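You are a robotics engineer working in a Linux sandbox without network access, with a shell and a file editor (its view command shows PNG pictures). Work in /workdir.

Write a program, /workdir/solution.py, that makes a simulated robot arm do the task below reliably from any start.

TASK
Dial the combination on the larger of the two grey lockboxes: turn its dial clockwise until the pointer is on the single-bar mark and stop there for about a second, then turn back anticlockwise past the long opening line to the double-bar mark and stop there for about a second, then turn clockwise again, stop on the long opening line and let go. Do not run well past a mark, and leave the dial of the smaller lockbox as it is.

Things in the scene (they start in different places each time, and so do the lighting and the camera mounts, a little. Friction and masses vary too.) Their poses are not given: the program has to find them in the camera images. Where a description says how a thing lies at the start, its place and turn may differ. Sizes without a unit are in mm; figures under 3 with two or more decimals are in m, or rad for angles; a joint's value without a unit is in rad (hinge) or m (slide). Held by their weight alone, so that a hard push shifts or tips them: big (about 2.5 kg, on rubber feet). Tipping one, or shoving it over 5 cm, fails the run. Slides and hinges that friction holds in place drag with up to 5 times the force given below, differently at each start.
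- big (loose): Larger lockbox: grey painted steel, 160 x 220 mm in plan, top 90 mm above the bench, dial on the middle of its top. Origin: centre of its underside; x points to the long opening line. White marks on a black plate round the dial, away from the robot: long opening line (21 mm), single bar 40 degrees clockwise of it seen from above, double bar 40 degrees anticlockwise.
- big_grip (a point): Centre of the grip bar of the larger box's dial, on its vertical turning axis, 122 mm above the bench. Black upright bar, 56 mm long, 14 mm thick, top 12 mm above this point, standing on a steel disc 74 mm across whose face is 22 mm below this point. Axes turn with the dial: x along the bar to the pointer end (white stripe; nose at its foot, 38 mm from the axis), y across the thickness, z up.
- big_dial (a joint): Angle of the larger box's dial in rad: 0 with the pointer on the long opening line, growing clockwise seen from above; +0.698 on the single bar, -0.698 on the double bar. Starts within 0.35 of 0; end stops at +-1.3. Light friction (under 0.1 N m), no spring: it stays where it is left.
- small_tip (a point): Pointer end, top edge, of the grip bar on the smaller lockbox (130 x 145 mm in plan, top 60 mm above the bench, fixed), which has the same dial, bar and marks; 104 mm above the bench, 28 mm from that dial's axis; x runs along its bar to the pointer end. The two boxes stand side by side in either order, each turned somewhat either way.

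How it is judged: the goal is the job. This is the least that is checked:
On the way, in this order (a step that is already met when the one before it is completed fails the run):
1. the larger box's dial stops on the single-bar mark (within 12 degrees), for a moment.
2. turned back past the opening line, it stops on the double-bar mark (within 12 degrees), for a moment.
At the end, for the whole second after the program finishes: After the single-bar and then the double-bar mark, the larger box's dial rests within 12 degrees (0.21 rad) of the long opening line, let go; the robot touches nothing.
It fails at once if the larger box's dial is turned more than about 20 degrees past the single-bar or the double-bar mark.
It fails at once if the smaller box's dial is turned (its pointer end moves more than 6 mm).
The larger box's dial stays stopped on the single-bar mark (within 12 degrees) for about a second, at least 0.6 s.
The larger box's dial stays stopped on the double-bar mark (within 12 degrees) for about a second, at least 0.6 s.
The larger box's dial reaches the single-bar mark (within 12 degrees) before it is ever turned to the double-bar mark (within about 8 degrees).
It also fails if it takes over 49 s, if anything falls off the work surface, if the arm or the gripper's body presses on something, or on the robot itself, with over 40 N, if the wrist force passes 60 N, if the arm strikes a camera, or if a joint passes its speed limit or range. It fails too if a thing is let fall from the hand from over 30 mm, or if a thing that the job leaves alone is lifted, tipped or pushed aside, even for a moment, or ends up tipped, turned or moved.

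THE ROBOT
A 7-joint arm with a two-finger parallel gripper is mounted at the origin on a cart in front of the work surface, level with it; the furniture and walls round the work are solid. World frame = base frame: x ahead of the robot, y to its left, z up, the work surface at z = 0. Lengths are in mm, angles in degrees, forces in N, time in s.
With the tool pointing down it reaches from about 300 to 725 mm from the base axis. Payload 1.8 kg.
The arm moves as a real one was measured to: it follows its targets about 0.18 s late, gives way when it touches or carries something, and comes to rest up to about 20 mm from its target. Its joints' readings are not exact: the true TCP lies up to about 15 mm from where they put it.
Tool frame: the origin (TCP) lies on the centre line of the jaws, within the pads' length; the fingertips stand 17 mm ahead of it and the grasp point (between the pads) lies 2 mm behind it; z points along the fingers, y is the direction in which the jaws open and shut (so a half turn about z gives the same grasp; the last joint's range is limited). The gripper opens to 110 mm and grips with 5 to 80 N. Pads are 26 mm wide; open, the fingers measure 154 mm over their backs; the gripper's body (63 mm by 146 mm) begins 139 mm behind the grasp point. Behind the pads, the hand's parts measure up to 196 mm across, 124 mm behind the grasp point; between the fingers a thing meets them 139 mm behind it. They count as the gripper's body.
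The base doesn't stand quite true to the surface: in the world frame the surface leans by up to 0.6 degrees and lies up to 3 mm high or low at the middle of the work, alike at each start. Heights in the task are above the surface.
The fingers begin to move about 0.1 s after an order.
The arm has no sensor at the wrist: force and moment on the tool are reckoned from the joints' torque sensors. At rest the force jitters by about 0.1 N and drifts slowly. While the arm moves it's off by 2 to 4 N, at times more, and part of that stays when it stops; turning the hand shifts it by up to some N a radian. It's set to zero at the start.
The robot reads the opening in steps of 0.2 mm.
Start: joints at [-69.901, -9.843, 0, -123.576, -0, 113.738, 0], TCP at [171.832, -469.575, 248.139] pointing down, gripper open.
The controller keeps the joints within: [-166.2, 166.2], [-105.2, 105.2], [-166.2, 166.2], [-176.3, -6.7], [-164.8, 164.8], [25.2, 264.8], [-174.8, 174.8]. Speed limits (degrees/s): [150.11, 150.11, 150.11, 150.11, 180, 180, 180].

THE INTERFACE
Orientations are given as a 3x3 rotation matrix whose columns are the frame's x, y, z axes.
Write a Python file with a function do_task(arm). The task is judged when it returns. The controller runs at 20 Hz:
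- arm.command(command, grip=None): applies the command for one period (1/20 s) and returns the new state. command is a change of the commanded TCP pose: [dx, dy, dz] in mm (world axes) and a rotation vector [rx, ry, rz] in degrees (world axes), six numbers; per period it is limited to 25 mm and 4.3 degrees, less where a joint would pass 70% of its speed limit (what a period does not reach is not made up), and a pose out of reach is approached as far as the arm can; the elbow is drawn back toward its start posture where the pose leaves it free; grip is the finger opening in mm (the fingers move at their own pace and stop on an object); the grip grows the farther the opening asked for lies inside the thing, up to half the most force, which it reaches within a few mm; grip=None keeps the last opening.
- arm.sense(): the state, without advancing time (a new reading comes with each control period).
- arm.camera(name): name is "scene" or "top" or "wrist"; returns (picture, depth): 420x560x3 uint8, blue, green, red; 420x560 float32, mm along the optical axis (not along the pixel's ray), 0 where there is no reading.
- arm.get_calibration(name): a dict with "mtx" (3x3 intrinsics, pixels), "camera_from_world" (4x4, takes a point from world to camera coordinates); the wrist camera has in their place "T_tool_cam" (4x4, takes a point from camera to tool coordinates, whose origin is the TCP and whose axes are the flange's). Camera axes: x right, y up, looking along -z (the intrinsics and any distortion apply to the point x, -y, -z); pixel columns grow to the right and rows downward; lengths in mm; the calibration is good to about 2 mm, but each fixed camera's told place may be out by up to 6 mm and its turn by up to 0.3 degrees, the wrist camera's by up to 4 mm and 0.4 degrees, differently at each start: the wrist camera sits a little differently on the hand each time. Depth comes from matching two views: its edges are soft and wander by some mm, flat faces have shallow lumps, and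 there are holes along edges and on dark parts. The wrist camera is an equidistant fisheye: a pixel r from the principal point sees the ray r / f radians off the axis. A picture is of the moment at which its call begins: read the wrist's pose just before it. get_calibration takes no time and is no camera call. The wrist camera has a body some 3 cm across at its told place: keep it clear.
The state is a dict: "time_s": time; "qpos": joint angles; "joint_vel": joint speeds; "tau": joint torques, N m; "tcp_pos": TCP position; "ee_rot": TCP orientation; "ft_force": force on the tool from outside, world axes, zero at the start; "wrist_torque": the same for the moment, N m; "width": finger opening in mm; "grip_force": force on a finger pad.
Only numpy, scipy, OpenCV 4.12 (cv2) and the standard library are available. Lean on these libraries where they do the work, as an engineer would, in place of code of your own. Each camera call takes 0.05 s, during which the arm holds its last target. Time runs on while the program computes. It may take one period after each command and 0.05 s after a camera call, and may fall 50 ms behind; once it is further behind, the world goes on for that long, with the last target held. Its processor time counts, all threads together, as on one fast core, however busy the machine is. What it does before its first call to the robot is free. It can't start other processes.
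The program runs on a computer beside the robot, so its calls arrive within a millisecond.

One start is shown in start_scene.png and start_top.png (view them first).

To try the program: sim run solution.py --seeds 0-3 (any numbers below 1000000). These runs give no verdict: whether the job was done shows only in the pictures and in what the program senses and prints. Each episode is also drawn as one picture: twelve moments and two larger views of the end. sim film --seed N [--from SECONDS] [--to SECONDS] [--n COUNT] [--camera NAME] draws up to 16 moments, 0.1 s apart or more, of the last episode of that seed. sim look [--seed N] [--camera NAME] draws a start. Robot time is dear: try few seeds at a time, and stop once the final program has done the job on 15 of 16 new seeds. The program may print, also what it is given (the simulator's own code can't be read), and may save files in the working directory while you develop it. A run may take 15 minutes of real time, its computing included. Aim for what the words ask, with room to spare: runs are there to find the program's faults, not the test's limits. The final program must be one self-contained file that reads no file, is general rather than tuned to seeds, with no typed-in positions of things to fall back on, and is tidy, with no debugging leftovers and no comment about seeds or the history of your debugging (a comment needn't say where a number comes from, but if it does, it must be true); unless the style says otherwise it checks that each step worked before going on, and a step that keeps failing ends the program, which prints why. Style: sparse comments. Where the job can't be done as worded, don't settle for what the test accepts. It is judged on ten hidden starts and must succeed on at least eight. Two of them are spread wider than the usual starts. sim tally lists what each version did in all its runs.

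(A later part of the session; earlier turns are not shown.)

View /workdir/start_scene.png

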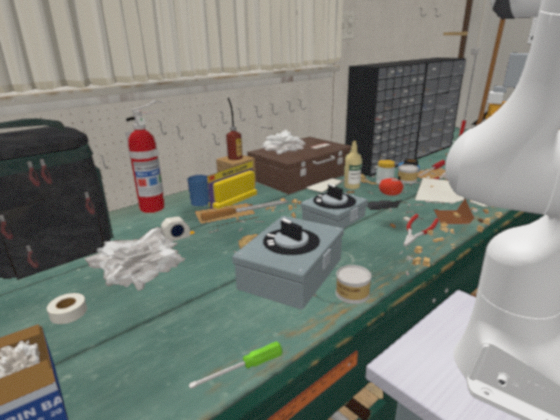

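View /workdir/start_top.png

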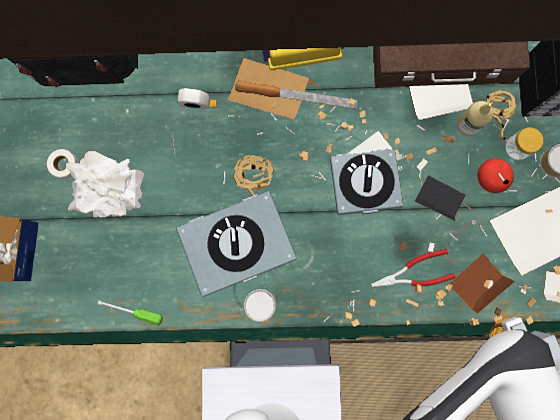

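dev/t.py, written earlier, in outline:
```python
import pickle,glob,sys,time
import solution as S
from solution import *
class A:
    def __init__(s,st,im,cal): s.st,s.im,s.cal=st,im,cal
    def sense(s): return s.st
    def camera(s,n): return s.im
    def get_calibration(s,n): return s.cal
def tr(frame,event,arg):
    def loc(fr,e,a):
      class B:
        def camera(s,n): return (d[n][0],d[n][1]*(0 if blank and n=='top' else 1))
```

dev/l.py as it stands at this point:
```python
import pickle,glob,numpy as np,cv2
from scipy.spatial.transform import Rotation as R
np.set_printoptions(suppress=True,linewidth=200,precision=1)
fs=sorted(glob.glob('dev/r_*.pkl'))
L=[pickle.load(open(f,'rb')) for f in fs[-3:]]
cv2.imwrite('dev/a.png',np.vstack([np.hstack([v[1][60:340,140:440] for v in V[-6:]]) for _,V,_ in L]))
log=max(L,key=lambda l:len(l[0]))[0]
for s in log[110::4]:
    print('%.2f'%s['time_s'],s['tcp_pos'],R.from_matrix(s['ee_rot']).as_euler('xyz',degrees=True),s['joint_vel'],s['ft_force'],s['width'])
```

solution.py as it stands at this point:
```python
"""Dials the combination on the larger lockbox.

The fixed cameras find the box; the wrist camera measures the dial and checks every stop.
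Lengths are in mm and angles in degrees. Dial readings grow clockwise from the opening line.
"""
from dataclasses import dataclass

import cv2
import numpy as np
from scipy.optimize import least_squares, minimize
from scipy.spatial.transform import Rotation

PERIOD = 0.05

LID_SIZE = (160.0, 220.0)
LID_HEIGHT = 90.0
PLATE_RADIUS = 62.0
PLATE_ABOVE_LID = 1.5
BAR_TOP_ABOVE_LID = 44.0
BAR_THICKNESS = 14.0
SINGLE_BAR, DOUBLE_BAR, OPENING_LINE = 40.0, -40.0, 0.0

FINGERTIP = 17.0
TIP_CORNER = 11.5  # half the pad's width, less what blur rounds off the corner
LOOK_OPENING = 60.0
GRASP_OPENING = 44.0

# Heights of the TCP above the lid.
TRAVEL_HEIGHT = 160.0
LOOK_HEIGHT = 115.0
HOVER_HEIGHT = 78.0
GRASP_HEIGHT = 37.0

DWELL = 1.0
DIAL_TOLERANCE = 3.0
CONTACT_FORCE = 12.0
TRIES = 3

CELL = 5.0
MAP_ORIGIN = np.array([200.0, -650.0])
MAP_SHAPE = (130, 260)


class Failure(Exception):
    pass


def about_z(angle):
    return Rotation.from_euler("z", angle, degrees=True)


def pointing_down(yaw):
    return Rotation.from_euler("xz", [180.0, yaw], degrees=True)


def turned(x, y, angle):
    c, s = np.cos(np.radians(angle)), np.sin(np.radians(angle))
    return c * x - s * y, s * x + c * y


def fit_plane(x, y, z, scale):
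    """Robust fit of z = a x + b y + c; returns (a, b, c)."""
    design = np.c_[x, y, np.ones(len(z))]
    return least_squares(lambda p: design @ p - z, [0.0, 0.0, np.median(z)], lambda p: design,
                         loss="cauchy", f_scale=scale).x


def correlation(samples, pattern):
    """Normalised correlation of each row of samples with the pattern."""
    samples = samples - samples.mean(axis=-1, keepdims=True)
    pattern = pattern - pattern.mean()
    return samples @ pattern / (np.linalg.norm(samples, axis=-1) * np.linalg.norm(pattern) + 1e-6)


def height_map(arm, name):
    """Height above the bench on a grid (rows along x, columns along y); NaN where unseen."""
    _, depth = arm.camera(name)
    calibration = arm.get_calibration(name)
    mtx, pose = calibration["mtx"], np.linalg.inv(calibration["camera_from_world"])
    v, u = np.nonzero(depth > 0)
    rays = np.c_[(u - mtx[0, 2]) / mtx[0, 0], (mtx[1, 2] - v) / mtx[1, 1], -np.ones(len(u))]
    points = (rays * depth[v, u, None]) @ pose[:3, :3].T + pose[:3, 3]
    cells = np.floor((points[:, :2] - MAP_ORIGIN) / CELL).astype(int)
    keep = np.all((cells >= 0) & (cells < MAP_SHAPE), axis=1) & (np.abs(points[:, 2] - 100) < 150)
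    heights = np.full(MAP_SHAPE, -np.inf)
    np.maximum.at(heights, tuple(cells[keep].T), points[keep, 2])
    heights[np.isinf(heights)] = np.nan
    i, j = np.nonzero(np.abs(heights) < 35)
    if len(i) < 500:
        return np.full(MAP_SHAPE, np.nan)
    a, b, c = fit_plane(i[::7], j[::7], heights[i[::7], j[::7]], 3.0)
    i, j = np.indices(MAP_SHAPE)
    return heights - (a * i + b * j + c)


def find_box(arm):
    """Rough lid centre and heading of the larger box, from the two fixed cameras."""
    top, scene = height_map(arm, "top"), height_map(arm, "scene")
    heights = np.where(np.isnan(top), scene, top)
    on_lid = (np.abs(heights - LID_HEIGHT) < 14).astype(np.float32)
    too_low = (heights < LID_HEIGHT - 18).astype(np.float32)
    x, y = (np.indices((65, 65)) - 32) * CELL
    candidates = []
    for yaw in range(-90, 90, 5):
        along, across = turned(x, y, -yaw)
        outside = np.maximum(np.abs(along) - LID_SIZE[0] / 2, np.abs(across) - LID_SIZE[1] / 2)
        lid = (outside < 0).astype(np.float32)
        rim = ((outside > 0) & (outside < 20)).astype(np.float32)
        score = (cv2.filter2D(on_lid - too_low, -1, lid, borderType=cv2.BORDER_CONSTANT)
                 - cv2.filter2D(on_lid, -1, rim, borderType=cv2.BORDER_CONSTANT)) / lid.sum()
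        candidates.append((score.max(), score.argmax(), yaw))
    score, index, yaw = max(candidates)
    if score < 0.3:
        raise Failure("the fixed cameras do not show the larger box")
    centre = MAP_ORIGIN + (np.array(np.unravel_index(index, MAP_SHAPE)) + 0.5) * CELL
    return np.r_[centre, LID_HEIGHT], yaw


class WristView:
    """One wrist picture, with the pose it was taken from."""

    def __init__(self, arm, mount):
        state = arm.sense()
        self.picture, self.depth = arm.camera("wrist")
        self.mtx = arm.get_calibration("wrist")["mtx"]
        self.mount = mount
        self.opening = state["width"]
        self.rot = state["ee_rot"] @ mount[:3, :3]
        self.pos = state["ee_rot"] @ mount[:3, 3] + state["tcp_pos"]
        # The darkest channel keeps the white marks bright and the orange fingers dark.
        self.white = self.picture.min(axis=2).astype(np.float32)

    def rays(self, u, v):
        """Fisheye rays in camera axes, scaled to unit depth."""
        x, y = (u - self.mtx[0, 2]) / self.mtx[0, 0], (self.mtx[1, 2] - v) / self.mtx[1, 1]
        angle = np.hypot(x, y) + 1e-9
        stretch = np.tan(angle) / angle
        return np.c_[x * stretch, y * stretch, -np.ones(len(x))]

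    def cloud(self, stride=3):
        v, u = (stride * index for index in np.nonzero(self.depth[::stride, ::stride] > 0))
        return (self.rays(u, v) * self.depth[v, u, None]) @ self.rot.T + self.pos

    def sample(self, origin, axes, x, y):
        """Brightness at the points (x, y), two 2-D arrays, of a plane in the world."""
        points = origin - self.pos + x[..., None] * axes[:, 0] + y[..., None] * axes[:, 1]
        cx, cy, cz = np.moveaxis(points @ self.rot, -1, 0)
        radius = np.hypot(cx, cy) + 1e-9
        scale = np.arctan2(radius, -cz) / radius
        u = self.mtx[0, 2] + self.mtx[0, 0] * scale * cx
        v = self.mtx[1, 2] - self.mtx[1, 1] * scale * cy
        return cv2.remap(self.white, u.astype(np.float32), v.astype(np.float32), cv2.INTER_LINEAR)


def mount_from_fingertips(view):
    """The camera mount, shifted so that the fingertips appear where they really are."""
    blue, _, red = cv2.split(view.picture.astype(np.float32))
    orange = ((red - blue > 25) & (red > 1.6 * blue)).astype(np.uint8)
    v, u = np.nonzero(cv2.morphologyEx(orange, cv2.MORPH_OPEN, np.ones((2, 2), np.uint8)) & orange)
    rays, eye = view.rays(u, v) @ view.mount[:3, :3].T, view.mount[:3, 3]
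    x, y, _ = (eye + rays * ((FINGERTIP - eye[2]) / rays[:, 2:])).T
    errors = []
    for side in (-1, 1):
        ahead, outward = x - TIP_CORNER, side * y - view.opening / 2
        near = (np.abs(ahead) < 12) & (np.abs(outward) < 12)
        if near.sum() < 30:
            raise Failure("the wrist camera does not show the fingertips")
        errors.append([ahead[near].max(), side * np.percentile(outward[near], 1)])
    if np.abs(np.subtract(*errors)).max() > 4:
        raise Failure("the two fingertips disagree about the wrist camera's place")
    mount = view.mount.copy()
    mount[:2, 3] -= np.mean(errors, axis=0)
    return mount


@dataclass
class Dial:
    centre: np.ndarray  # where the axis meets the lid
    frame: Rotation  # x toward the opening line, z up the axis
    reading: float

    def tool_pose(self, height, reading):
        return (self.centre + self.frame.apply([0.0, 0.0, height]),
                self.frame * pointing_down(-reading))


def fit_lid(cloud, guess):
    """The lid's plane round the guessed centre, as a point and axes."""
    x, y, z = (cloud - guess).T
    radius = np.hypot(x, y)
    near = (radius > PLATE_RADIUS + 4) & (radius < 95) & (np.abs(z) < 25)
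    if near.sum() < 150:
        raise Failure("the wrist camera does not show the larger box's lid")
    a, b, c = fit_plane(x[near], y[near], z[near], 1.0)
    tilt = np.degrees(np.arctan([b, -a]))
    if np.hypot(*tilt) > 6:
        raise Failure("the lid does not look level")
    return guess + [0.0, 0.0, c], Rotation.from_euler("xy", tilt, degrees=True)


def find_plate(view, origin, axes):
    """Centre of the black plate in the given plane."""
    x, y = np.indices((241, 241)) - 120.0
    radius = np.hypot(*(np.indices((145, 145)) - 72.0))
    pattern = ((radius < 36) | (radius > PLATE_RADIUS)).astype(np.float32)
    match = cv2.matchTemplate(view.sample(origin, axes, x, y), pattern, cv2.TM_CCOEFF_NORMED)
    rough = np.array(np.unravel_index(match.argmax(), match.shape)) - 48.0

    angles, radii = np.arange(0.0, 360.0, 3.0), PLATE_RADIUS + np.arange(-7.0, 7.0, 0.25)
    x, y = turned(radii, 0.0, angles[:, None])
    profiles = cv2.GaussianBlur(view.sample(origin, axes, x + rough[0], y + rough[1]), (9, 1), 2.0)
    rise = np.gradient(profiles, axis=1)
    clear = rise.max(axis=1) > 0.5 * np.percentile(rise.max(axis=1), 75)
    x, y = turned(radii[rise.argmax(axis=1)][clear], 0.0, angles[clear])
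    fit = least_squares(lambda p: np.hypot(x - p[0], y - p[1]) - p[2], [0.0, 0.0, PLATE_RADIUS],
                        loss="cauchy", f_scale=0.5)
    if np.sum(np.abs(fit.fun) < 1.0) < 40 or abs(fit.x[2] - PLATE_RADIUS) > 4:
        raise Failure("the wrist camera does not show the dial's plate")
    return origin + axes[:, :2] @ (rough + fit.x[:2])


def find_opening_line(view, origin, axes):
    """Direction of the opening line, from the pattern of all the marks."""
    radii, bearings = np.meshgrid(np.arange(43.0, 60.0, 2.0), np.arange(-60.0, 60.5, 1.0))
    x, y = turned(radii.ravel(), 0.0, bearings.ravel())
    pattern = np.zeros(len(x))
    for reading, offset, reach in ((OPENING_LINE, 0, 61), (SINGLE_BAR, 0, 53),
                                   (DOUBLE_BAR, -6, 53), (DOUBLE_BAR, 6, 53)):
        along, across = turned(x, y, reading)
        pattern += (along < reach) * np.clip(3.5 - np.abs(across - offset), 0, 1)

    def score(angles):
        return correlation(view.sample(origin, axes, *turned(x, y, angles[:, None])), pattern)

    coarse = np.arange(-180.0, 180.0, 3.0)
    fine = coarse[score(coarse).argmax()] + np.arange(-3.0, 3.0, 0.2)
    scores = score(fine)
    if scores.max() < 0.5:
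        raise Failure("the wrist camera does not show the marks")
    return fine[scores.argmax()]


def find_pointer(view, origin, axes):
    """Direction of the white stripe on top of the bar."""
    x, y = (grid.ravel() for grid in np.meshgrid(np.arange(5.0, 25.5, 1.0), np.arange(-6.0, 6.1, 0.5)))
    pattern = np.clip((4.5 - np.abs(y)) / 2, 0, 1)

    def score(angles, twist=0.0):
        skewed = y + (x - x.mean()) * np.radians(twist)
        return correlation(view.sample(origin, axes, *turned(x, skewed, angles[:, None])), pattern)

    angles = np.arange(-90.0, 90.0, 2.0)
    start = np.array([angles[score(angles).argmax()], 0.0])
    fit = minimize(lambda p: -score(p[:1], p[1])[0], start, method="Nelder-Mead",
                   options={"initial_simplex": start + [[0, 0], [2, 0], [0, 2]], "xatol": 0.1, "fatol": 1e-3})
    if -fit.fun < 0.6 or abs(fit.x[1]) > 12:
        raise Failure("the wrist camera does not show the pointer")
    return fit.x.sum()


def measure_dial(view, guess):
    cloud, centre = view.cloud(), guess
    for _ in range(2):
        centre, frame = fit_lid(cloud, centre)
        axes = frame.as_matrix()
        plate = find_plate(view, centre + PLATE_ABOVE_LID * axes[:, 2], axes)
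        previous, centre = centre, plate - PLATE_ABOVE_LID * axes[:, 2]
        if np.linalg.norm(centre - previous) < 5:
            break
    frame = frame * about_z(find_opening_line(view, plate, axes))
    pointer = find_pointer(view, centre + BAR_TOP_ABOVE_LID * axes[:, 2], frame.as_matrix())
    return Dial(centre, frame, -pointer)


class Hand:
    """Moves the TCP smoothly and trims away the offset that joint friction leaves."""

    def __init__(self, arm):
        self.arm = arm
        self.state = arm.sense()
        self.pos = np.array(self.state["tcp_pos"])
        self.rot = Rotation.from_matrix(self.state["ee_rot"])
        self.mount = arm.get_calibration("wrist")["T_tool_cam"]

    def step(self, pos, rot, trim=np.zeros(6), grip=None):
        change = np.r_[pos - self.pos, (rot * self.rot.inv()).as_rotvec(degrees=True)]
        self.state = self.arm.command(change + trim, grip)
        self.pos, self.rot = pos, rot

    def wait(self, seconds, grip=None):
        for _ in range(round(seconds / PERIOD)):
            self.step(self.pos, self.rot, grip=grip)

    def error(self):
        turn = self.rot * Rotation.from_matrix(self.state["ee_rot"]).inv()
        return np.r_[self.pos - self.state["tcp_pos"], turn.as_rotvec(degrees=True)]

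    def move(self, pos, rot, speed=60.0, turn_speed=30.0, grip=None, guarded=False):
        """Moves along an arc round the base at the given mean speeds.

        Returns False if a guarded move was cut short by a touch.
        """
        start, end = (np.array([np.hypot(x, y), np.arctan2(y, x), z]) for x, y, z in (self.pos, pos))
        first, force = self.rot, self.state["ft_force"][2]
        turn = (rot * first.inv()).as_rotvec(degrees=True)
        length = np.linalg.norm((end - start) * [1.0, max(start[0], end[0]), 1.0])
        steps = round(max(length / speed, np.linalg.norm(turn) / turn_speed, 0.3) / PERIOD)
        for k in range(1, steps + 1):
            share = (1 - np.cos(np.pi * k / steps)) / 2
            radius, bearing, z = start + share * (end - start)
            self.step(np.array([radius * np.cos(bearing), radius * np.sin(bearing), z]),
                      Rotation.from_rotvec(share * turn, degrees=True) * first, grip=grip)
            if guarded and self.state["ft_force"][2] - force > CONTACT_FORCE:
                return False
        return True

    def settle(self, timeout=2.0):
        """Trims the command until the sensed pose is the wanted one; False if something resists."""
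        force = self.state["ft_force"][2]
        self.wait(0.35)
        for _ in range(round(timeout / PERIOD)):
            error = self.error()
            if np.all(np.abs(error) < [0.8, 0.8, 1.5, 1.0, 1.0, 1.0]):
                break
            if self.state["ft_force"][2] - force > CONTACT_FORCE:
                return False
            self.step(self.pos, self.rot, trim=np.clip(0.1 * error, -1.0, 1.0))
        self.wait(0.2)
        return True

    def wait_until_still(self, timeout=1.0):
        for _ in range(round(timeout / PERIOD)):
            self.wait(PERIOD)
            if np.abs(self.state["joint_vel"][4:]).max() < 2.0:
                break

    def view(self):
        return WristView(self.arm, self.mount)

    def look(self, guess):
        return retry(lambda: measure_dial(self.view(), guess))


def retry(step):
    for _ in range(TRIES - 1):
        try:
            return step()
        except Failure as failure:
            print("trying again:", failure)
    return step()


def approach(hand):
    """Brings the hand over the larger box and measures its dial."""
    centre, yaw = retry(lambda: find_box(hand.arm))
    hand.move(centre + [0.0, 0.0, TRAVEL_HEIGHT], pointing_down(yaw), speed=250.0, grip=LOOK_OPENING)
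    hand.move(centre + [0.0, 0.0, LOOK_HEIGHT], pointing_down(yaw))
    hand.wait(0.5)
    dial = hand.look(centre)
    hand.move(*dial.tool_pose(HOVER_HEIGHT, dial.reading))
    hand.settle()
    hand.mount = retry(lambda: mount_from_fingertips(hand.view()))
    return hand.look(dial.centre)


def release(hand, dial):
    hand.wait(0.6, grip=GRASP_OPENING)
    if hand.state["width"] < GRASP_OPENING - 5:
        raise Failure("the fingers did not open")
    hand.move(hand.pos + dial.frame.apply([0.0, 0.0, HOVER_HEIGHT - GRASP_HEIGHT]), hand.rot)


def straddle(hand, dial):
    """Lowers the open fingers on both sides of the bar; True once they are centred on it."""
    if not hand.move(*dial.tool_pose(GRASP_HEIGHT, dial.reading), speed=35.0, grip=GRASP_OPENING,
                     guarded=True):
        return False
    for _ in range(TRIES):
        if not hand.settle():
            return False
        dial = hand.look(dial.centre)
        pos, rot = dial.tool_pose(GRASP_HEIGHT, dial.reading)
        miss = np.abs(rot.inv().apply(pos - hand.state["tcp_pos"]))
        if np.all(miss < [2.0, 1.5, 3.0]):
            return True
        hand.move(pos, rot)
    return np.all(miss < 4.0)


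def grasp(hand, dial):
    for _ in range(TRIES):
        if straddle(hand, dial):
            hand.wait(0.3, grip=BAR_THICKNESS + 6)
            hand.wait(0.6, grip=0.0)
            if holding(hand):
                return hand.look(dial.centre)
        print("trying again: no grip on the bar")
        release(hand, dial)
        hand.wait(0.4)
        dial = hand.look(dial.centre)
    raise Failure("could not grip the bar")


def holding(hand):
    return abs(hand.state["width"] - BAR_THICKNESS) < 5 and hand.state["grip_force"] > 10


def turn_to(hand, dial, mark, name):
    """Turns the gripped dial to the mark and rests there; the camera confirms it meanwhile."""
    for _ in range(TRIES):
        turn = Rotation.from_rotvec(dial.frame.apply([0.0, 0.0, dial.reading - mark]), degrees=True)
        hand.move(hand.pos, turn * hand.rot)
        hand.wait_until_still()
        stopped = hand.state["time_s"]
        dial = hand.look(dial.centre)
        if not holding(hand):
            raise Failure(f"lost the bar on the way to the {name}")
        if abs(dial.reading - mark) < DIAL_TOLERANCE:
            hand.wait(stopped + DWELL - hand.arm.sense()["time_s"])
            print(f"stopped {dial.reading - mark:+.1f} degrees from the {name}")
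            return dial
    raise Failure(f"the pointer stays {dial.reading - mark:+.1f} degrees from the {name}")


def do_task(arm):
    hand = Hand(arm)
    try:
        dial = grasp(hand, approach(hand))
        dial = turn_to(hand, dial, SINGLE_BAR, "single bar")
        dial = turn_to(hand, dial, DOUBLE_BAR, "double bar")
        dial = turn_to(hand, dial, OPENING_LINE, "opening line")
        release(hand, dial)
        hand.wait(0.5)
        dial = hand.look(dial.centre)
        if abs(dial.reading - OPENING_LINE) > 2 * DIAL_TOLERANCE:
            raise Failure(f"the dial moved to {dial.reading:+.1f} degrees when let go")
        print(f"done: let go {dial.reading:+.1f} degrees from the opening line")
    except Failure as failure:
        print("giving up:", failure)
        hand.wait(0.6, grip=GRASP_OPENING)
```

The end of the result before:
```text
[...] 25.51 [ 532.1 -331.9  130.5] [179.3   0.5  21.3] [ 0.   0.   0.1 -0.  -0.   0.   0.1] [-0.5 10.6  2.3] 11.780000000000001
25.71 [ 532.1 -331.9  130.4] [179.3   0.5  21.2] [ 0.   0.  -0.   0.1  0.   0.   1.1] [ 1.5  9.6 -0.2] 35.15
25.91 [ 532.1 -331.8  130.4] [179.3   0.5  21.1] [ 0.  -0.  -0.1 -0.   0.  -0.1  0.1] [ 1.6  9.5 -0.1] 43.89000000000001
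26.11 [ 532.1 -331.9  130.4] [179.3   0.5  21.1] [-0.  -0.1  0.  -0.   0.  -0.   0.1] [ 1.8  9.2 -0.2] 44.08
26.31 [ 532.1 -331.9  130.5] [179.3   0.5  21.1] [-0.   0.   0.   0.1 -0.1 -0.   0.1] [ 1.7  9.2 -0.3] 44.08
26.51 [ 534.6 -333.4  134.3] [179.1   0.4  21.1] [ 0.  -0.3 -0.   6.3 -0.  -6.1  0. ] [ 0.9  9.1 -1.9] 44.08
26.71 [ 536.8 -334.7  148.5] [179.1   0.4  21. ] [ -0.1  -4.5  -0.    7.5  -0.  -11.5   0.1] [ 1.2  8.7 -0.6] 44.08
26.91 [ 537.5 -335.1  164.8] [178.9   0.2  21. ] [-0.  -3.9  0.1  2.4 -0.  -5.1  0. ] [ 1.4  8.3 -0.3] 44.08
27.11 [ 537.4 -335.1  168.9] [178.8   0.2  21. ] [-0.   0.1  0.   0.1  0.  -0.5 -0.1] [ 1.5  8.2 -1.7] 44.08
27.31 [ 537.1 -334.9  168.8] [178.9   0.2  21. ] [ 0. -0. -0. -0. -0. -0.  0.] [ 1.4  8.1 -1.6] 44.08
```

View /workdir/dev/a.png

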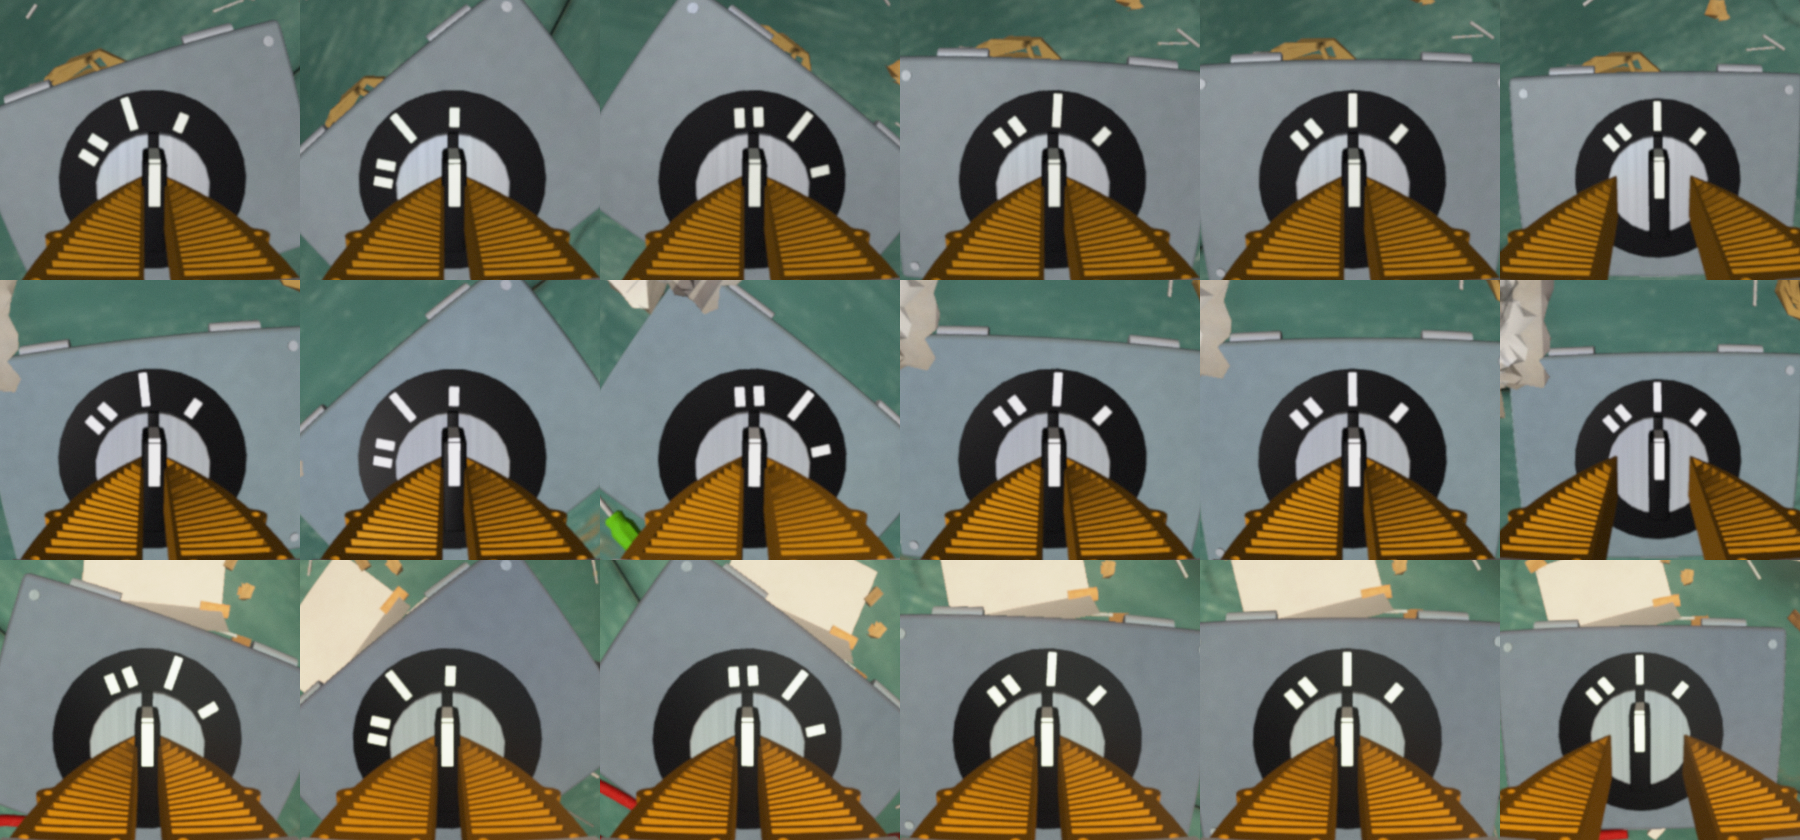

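```bash
cd /workdir; python3 - <<'E'
s=open('solution.py').read()
s=s.replace("DIAL_TOLERANCE = 3.0\n","DIAL_TOLERANCE = 3.0\nTURN_LEAD = 2.2  # friction stops the wrist about this much short of a turn\n")
s=s.replace('''    for _ in range(TRIES):
        turn = Rotation.from_rotvec(dial.frame.apply([0.0, 0.0, dial.reading - mark]), degrees=True)
        hand.move(hand.pos, turn * hand.rot)
''','''    for attempt in range(TRIES):
        angle = dial.reading - mark
        if attempt == 0:
            angle += np.copysign(TURN_LEAD, angle)
        turn = Rotation.from_rotvec(dial.frame.apply([0.0, 0.0, angle]), degrees=True)
        hand.move(hand.pos, turn * hand.rot)
''')
open('solution.py','w').write(s)
E
cat > dev/s.py <<'E'
import sys;sys.path.insert(0,'dev')
from t import *
rng=np.random.default_rng(0)
fs=sorted(glob.glob('dev/r_*.pkl'))
v,u=np.mgrid[:420,:560]
mods={'dim':lambda i:i*.45,'vdim':lambda i:i*.3,'bright':lambda i:i*1.6,'warm':lambda i:i*[.75,1,1.2],'cool':lambda i:i*[1.2,1,.75],
'glare':lambda i:i+70*np.exp(-((u-270)**2+(v-180)**2)/5000.)[...,None],'shadow':lambda i:i*np.where(u+.3*v<345,.45,1)[...,None],'noise':lambda i:i+rng.normal(0,8,i.shape)}
res={k:[] for k in mods};tip={k:[] for k in mods}
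for f in fs:
    L,V,cal=pickle.load(open(f,'rb'))
    for n,(s,im,dp,m,g) in enumerate(V):
        mk=lambda im,m=m:WristView(A(s,(im,dp),cal),m)
        if f==fs[0]: sys.settrace(tr)
        d0=measure_dial(mk(im),g);sys.settrace(None)
        if f==fs[0]:print()
        for k,fn in mods.items():
            i2=np.clip(fn(im.astype(float)),0,255).astype('u1')
            try: d=measure_dial(mk(i2),g+np.r_[rng.uniform(-25,25,2)*(n==0),0]);res[k].append([abs(d.reading-d0.reading),np.linalg.norm(d.centre-d0.centre)])
            except Failure as e: print(k,n,e)
            if n==1:
                try: tip[k].append(np.linalg.norm(mount_from_fingertips(mk(i2,cal['T_tool_cam']))[:3,3]-m[:3,3]))
                except Failure as e: print(k,'tip',e)
for k in mods: print(k,np.max(res[k],0),np.max(tip[k]+[0]).round(1))
E
python3 dev/s.py
```

```text
R 62.8 n106 R 62.8 n106 mk 0.93 ptr [-17.98   0.4 ] -0.99 
R 62.9 n97 mk 0.94 ptr [-17.63   0.36] -0.99 
vdim tip the two fingertips disagree about the wrist camera's place
R 62.9 n87 mk 0.93 ptr [-17.84   0.28] -0.99 
R 62.9 n87 mk 0.94 ptr [-17.52  -0.24] -0.99 
R 62.9 n82 mk 0.93 ptr [-17.61   0.07] -0.99 
R 62.9 n83 mk 0.94 ptr [-38.89   0.08] -0.99 
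R 62.9 n81 mk 0.94 ptr [36.9   0.16] -0.99 
R 62.9 n82 mk 0.93 ptr [3.19 0.01] -0.99 
R 62.9 n82 mk 0.93 ptr [-0.02 -0.15] -0.99 
R 62.9 n88 mk 0.93 ptr [-0.33 -0.  ] -0.99 
vdim tip the two fingertips disagree about the wrist camera's place
vdim tip the two fingertips disagree about the wrist camera's place
warm tip the two fingertips disagree about the wrist camera's place
dim [0.14 0.03] 1.8
vdim [0.15 0.04] 0
bright [0.51 0.05] 0.2
warm [0.19 0.05] 0.7
cool [0.38 0.04] 1.1
glare [0.31 0.02] 0.4
shadow [1.83 0.15] 1.5
noise [0.35 0.08] 0.4
```

```bash
cd /workdir; python3 - <<'E'
s=open('solution.py').read()
s=s.replace('''    """The camera mount, shifted so that the fingertips appear where they really are."""
    blue, _, red = cv2.split(view.picture.astype(np.float32))
    orange = ((red - blue > 25) & (red > 1.6 * blue)).astype(np.uint8)
''','''    """The camera mount, shifted so that the fingertips appear where they really are.

    The hand must hover over the dial, whose greys give the white balance.
    """
    column, row = view.mtx[:2, 2].astype(int)
    grey = view.picture[row - 70:row, column - 70:column + 70].mean(axis=(0, 1))
    blue, _, red = cv2.split(view.picture / (grey + 1.0))
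    orange = ((red - blue > 0.3) & (red > 1.6 * blue)).astype(np.uint8)
''')
s=s.replace('''    hand.mount = retry(lambda: mount_from_fingertips(hand.view()))
''','''    try:
        hand.mount = retry(lambda: mount_from_fingertips(hand.view()))
    except Failure as failure:
        print("keeping the given wrist calibration:", failure)
''')
open('solution.py','w').write(s)
E
python3 dev/s.py | grep -v '^R'; rm dev/r_*; cat solution.py dev/wrap.py > trial.py; sim run trial.py --seeds 10-14
```

```text
dim [0.14 0.03] 0.4
vdim [0.15 0.04] 0.4
bright [0.51 0.05] 0.3
warm [0.19 0.05] 0.3
cool [0.38 0.04] 0.4
glare [0.31 0.02] 0.8
shadow [1.83 0.15] 0.6
noise [0.35 0.08] 0.4
seed 10: ran (22.27 s, 0.62 s of it while the program computed)
  peaks (forces smoothed over 0.04 s; joint_speed as a share of its limit): {'wrist_N': 7.98, 'joint_speed': 0.26}
  printed:
    4.5 c [512.7  33.6  89.9] yaw -5.6 rel [ 5.9 16.  78.2] dial 18.4 hand -1.5 F [ 0.7 -2.8  0.1] w 60.0 g 0
    6.4 c [514.5  33.6  89.8] yaw -5.4 rel [ 1.7 -0.1 41.9] dial 18.8 hand 18.5 F [-0.9 -0.7 -0.1] w 60.0 g 0
    8.2 c [514.6  35.3  89.8] yaw -5.2 rel [ 0.2 -1.8  0.9] dial 18.6 hand 19.0 F [-1.  -2.1  1.4] w 44.1 g 0
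    9.2 c [514.7  35.3  89.8] yaw -5.2 rel [ 0.4 -0.6  1.1] dial 18.7 hand 18.8 F [-1.2 -2.8  1.4] w 44.1 g 0
    10.2 c [514.7  35.4  89.8] yaw -5.2 rel [ 0.3 -0.5  1.1] dial 18.4 hand 18.8 F [-1.2 -2.7  1.7] w 12.0 g 40
    11.4 c [515.2  35.7  89.8] yaw -5.2 rel [ 0.4 -0.5  1.1] dial 41.6 hand 41.9 F [-0.2 -1.   0.2] w 12.0 g 40
    stopped +1.6 degrees from the single bar
    15.4 c [514.2  33.8  89.8] yaw -5.6 rel [ 0.4 -0.6  1. ] dial -40.2 hand -40.3 F [ 1.  -1.1  1.4] w 12.0 g 40
    stopped -0.2 degrees from the double bar
    18.1 c [514.5  35.   89.8] yaw -5.4 rel [ 0.4 -0.5  1. ] dial 0.2 hand 0.4 F [-4.  -2.9  4.3] w 12.0 g 40
    stopped +0.2 degrees from the opening line
    20.9 c [514.3  33.8  89.7] yaw -5.4 rel [-8.6  2.3 35. ] dial 0.3 hand 0.6 F [-0.  -2.6 -0.3] w 44.1 g 0
    done: let go +0.3 degrees from the opening line
seed 11: ran (22.01 s, 0.51 s of it while the program computed)
  peaks (forces smoothed over 0.04 s; joint_speed as a share of its limit): {'wrist_N': 8.56, 'joint_speed': 0.26}
  printed:
    4.4 c [503.8  56.3  91.3] yaw -48.6 rel [16.8 -1.1 77.4] dial 5.0 hand 0.5 F [ 0.9 -0.3  1.7] w 60.0 g 0
    6.3 c [507.3  56.7  91.2] yaw -48.6 rel [ 1.8 -2.5 42. ] dial 5.0 hand 4.9 F [-0.1 -0.7  0.9] w 60.0 g 0
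    8.7 c [507.6  58.6  91.1] yaw -48.4 rel [-1.3 -1.5  1. ] dial 5.2 hand 5.2 F [ 0.8 -1.1  1.4] w 44.1 g 0
    9.6 c [507.5  58.4  91.1] yaw -48.4 rel [-1.4  0.4  1. ] dial 4.9 hand 5.1 F [-2.4 -1.6  5.3] w 11.8 g 40
    11.3 c [508.   58.8  91.1] yaw -48.2 rel [-1.3  0.4  0.9] dial 41.2 hand 41.9 F [-4.5 -1.8  8.3] w 12.0 g 40
    stopped +1.2 degrees from the single bar
    15.3 c [507.5  57.7  91.1] yaw -48.6 rel [-1.5  0.3  0.9] dial -37.8 hand -38.9 F [0.4 2.7 4. ] w 12.0 g 40
    stopped +2.2 degrees from the double bar
    17.9 c [507.5  58.4  91.1] yaw -48.6 rel [-1.5  0.3  0.9] dial -2.3 hand -1.8 F [-1.3 -0.1  5.1] w 12.0 g 40
    stopped -2.3 degrees from the opening line
    20.7 c [507.3  57.2  91.1] yaw -48.6 rel [-6.3  6.6 34. ] dial -2.1 hand -1.0 F [ 0.6 -0.  -1.3] w 44.1 g 0
    done: let go -2.1 degrees from the opening line
seed 12: ran (23.19 s, 0.49 s of it while the program computed)
  peaks (forces smoothed over 0.04 s; joint_speed as a share of its limit): {'wrist_N': 8.09, 'joint_speed': 0.26}
  printed:
    4.0 c [ 573.  -189.9   96.3] yaw -22.8 rel [11.2 16.4 69.9] dial 14.3 hand 1.7 F [-0.6  0.3  0.4] w 60.0 g 0
    7.3 c [ 573.2 -188.8   96.3] yaw -22.4 rel [-1.2 -2.3 41.1] dial 14.5 hand 14.7 F [ 0.1 -0.2  0.3] w 60.0 g 0
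    10.3 c [ 573.8 -187.2   96.1] yaw -22.4 rel [-1.7 -1.3 -0.4] dial 14.3 hand 14.9 F [-1.4 -0.4 -0.5] w 44.1 g 0
    11.2 c [ 573.8 -187.3   96.1] yaw -22.4 rel [-1.8 -0.1 -0.5] dial 14.6 hand 15.1 F [-2.9 -1.4  1.3] w 11.8 g 40
    12.5 c [ 573.8 -187.6   96.2] yaw -22.2 rel [-1.8  0.  -0.6] dial 40.0 hand 40.8 F [-6.7  1.4  5.7] w 12.0 g 40
    stopped -0.0 degrees from the single bar
    16.5 c [ 573.8 -186.8   96.1] yaw -22.6 rel [-1.9 -0.3 -0.6] dial -37.4 hand -38.2 F [-2.4  0.   3. ] w 11.8 g 40
    stopped +2.6 degrees from the double bar
    19.1 c [ 573.8 -187.1   96.2] yaw -22.4 rel [-1.9 -0.1 -0.6] dial -2.4 hand -1.9 F [-0.6 -0.3  2. ] w 11.8 g 40
    stopped -2.4 degrees from the opening line
    21.9 c [ 573.1 -188.3   96.3] yaw -22.6 rel [-15.2   1.2  35.1] dial -2.2 hand -1.3 F [-0.5 -1.2 -0.7] w 44.1 g 0
    done: let go -2.2 degrees from the opening line
seed 13: ran (22.13 s, 0.53 s of it while the program computed)
  peaks (forces smoothed over 0.04 s; joint_speed as a share of its limit): {'wrist_N': 3.07, 'joint_speed': 0.26}
  printed:
    4.1 c [ 518.8 -155.8   95. ] yaw -3.8 rel [-5.4 21.9 72. ] dial 19.5 hand -2.9 F [ 3.  -3.   1.2] w 60.0 g 0
    6.1 c [ 519.8 -151.8   94.7] yaw -3.6 rel [-0.4 -3.6 41.1] dial 19.6 hand 19.6 F [ 1.3 -0.5  1.2] w 60.0 g 0
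    7.9 c [ 520.6 -149.9   94.6] yaw -3.4 rel [ 0.7 -2.1  0.1] dial 19.7 hand 19.7 F [ 2.5 -1.7  1.7] w 44.1 g 0
    9.1 c [ 520.6 -149.9   94.6] yaw -3.4 rel [ 0.3 -0.8  0.3] dial 19.7 hand 19.7 F [ 2.7 -1.8  1.3] w 44.1 g 0
    10.1 c [ 520.6 -149.9   94.6] yaw -3.4 rel [ 0.3 -0.2  0.2] dial 19.7 hand 19.6 F [ 2.7 -1.6  1.8] w 11.8 g 40
    11.3 c [ 520.5 -150.2   94.6] yaw -3.2 rel [ 0.3 -0.2  0.3] dial 41.5 hand 41.9 F [0.2 0.3 2.4] w 11.8 g 40
    stopped +1.5 degrees from the single bar
    15.3 c [ 520.5 -149.2   94.6] yaw -3.8 rel [ 0.3 -0.3  0.2] dial -39.5 hand -40.0 F [ 2.6 -1.8  2.4] w 11.8 g 40
    stopped +0.5 degrees from the double bar
    18.0 c [ 520.6 -149.6   94.6] yaw -3.6 rel [ 0.3 -0.3  0.2] dial -1.0 hand -0.6 F [ 1.4 -2.3  2. ] w 11.8 g 40
    stopped -1.0 degrees from the opening line
    20.8 c [ 520.1 -150.9   94.6] yaw -3.6 rel [-8.3 -2.3 34.1] dial -0.6 hand -0.1 F [ 3.4 -2.8 -0.6] w 44.1 g 0
    done: let go -0.6 degrees from the opening line
seed 14: ran (27.01 s, 0.36 s of it while the program computed)
  peaks (forces smoothed over 0.04 s; joint_speed as a share of its limit): {'wrist_N': 2.65, 'joint_speed': 0.25}
  printed:
    5.0 c [ 619.5 -317.8   94.5] yaw 29.2 rel [-12.8  14.8  70.5] dial 3.0 hand -0.0 F [0.8 1.  0.9] w 60.0 g 0
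    7.9 c [ 621.5 -314.2   94.2] yaw 29.2 rel [ 3.4 -2.3 41.4] dial 2.9 hand 3.2 F [ 0.6 -0.1 -1.3] w 60.0 g 0
    10.9 c [ 622.6 -312.7   94.3] yaw 29.4 rel [ 0.5 -2.  -0.7] dial 3.0 hand 3.4 F [-0.2  1.4 -0.1] w 44.1 g 0
    13.6 c [ 622.5 -312.8   94.3] yaw 29.4 rel [-0.3 -0.4  0. ] dial 3.0 hand 3.0 F [ 0.3  1.2 -0.8] w 44.1 g 0
    14.6 c [ 622.6 -312.7   94.3] yaw 29.4 rel [-0.3 -0.4 -0. ] dial 3.0 hand 3.0 F [ 0.4  1.4 -0.8] w 11.8 g 40
    16.2 c [ 622.7 -312.7   94.4] yaw 29.8 rel [-0.2 -0.3 -0.1] dial 39.6 hand 40.0 F [ 0.2  1.1 -1.3] w 12.0 g 40
    stopped -0.4 degrees from the single bar
    20.2 c [ 622.3 -312.8   94.3] yaw 29.2 rel [-0.2 -0.4 -0. ] dial -38.5 hand -38.9 F [ 0.  -0.2 -0.5] w 11.8 g 40
    stopped +1.5 degrees from the double bar
    22.9 c [ 622.3 -312.6   94.4] yaw 29.4 rel [-0.3 -0.4 -0. ] dial -1.9 hand -1.4 F [ 2.7  0.5 -1.1] w 11.8 g 40
    stopped -1.9 degrees from the opening line
    25.6 c [ 621.5 -313.9   94.5] yaw 29.2 rel [-5.6 -4.  37.6] dial -1.4 hand -0.8 F [-0.1  0.9 -1.6] w 44.1 g 0
    done: let go -1.4 degrees from the opening line
seed 10 drawn, picture: /workdir/pics/film_14_10.png
seed 11 drawn, picture: /workdir/pics/film_14_11.png
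seed 12 drawn, picture: /workdir/pics/film_14_12.png
seed 13 drawn, picture: /workdir/pics/film_14_13.png
seed 14 drawn, picture: /workdir/pics/film_14_14.png
5 run
```

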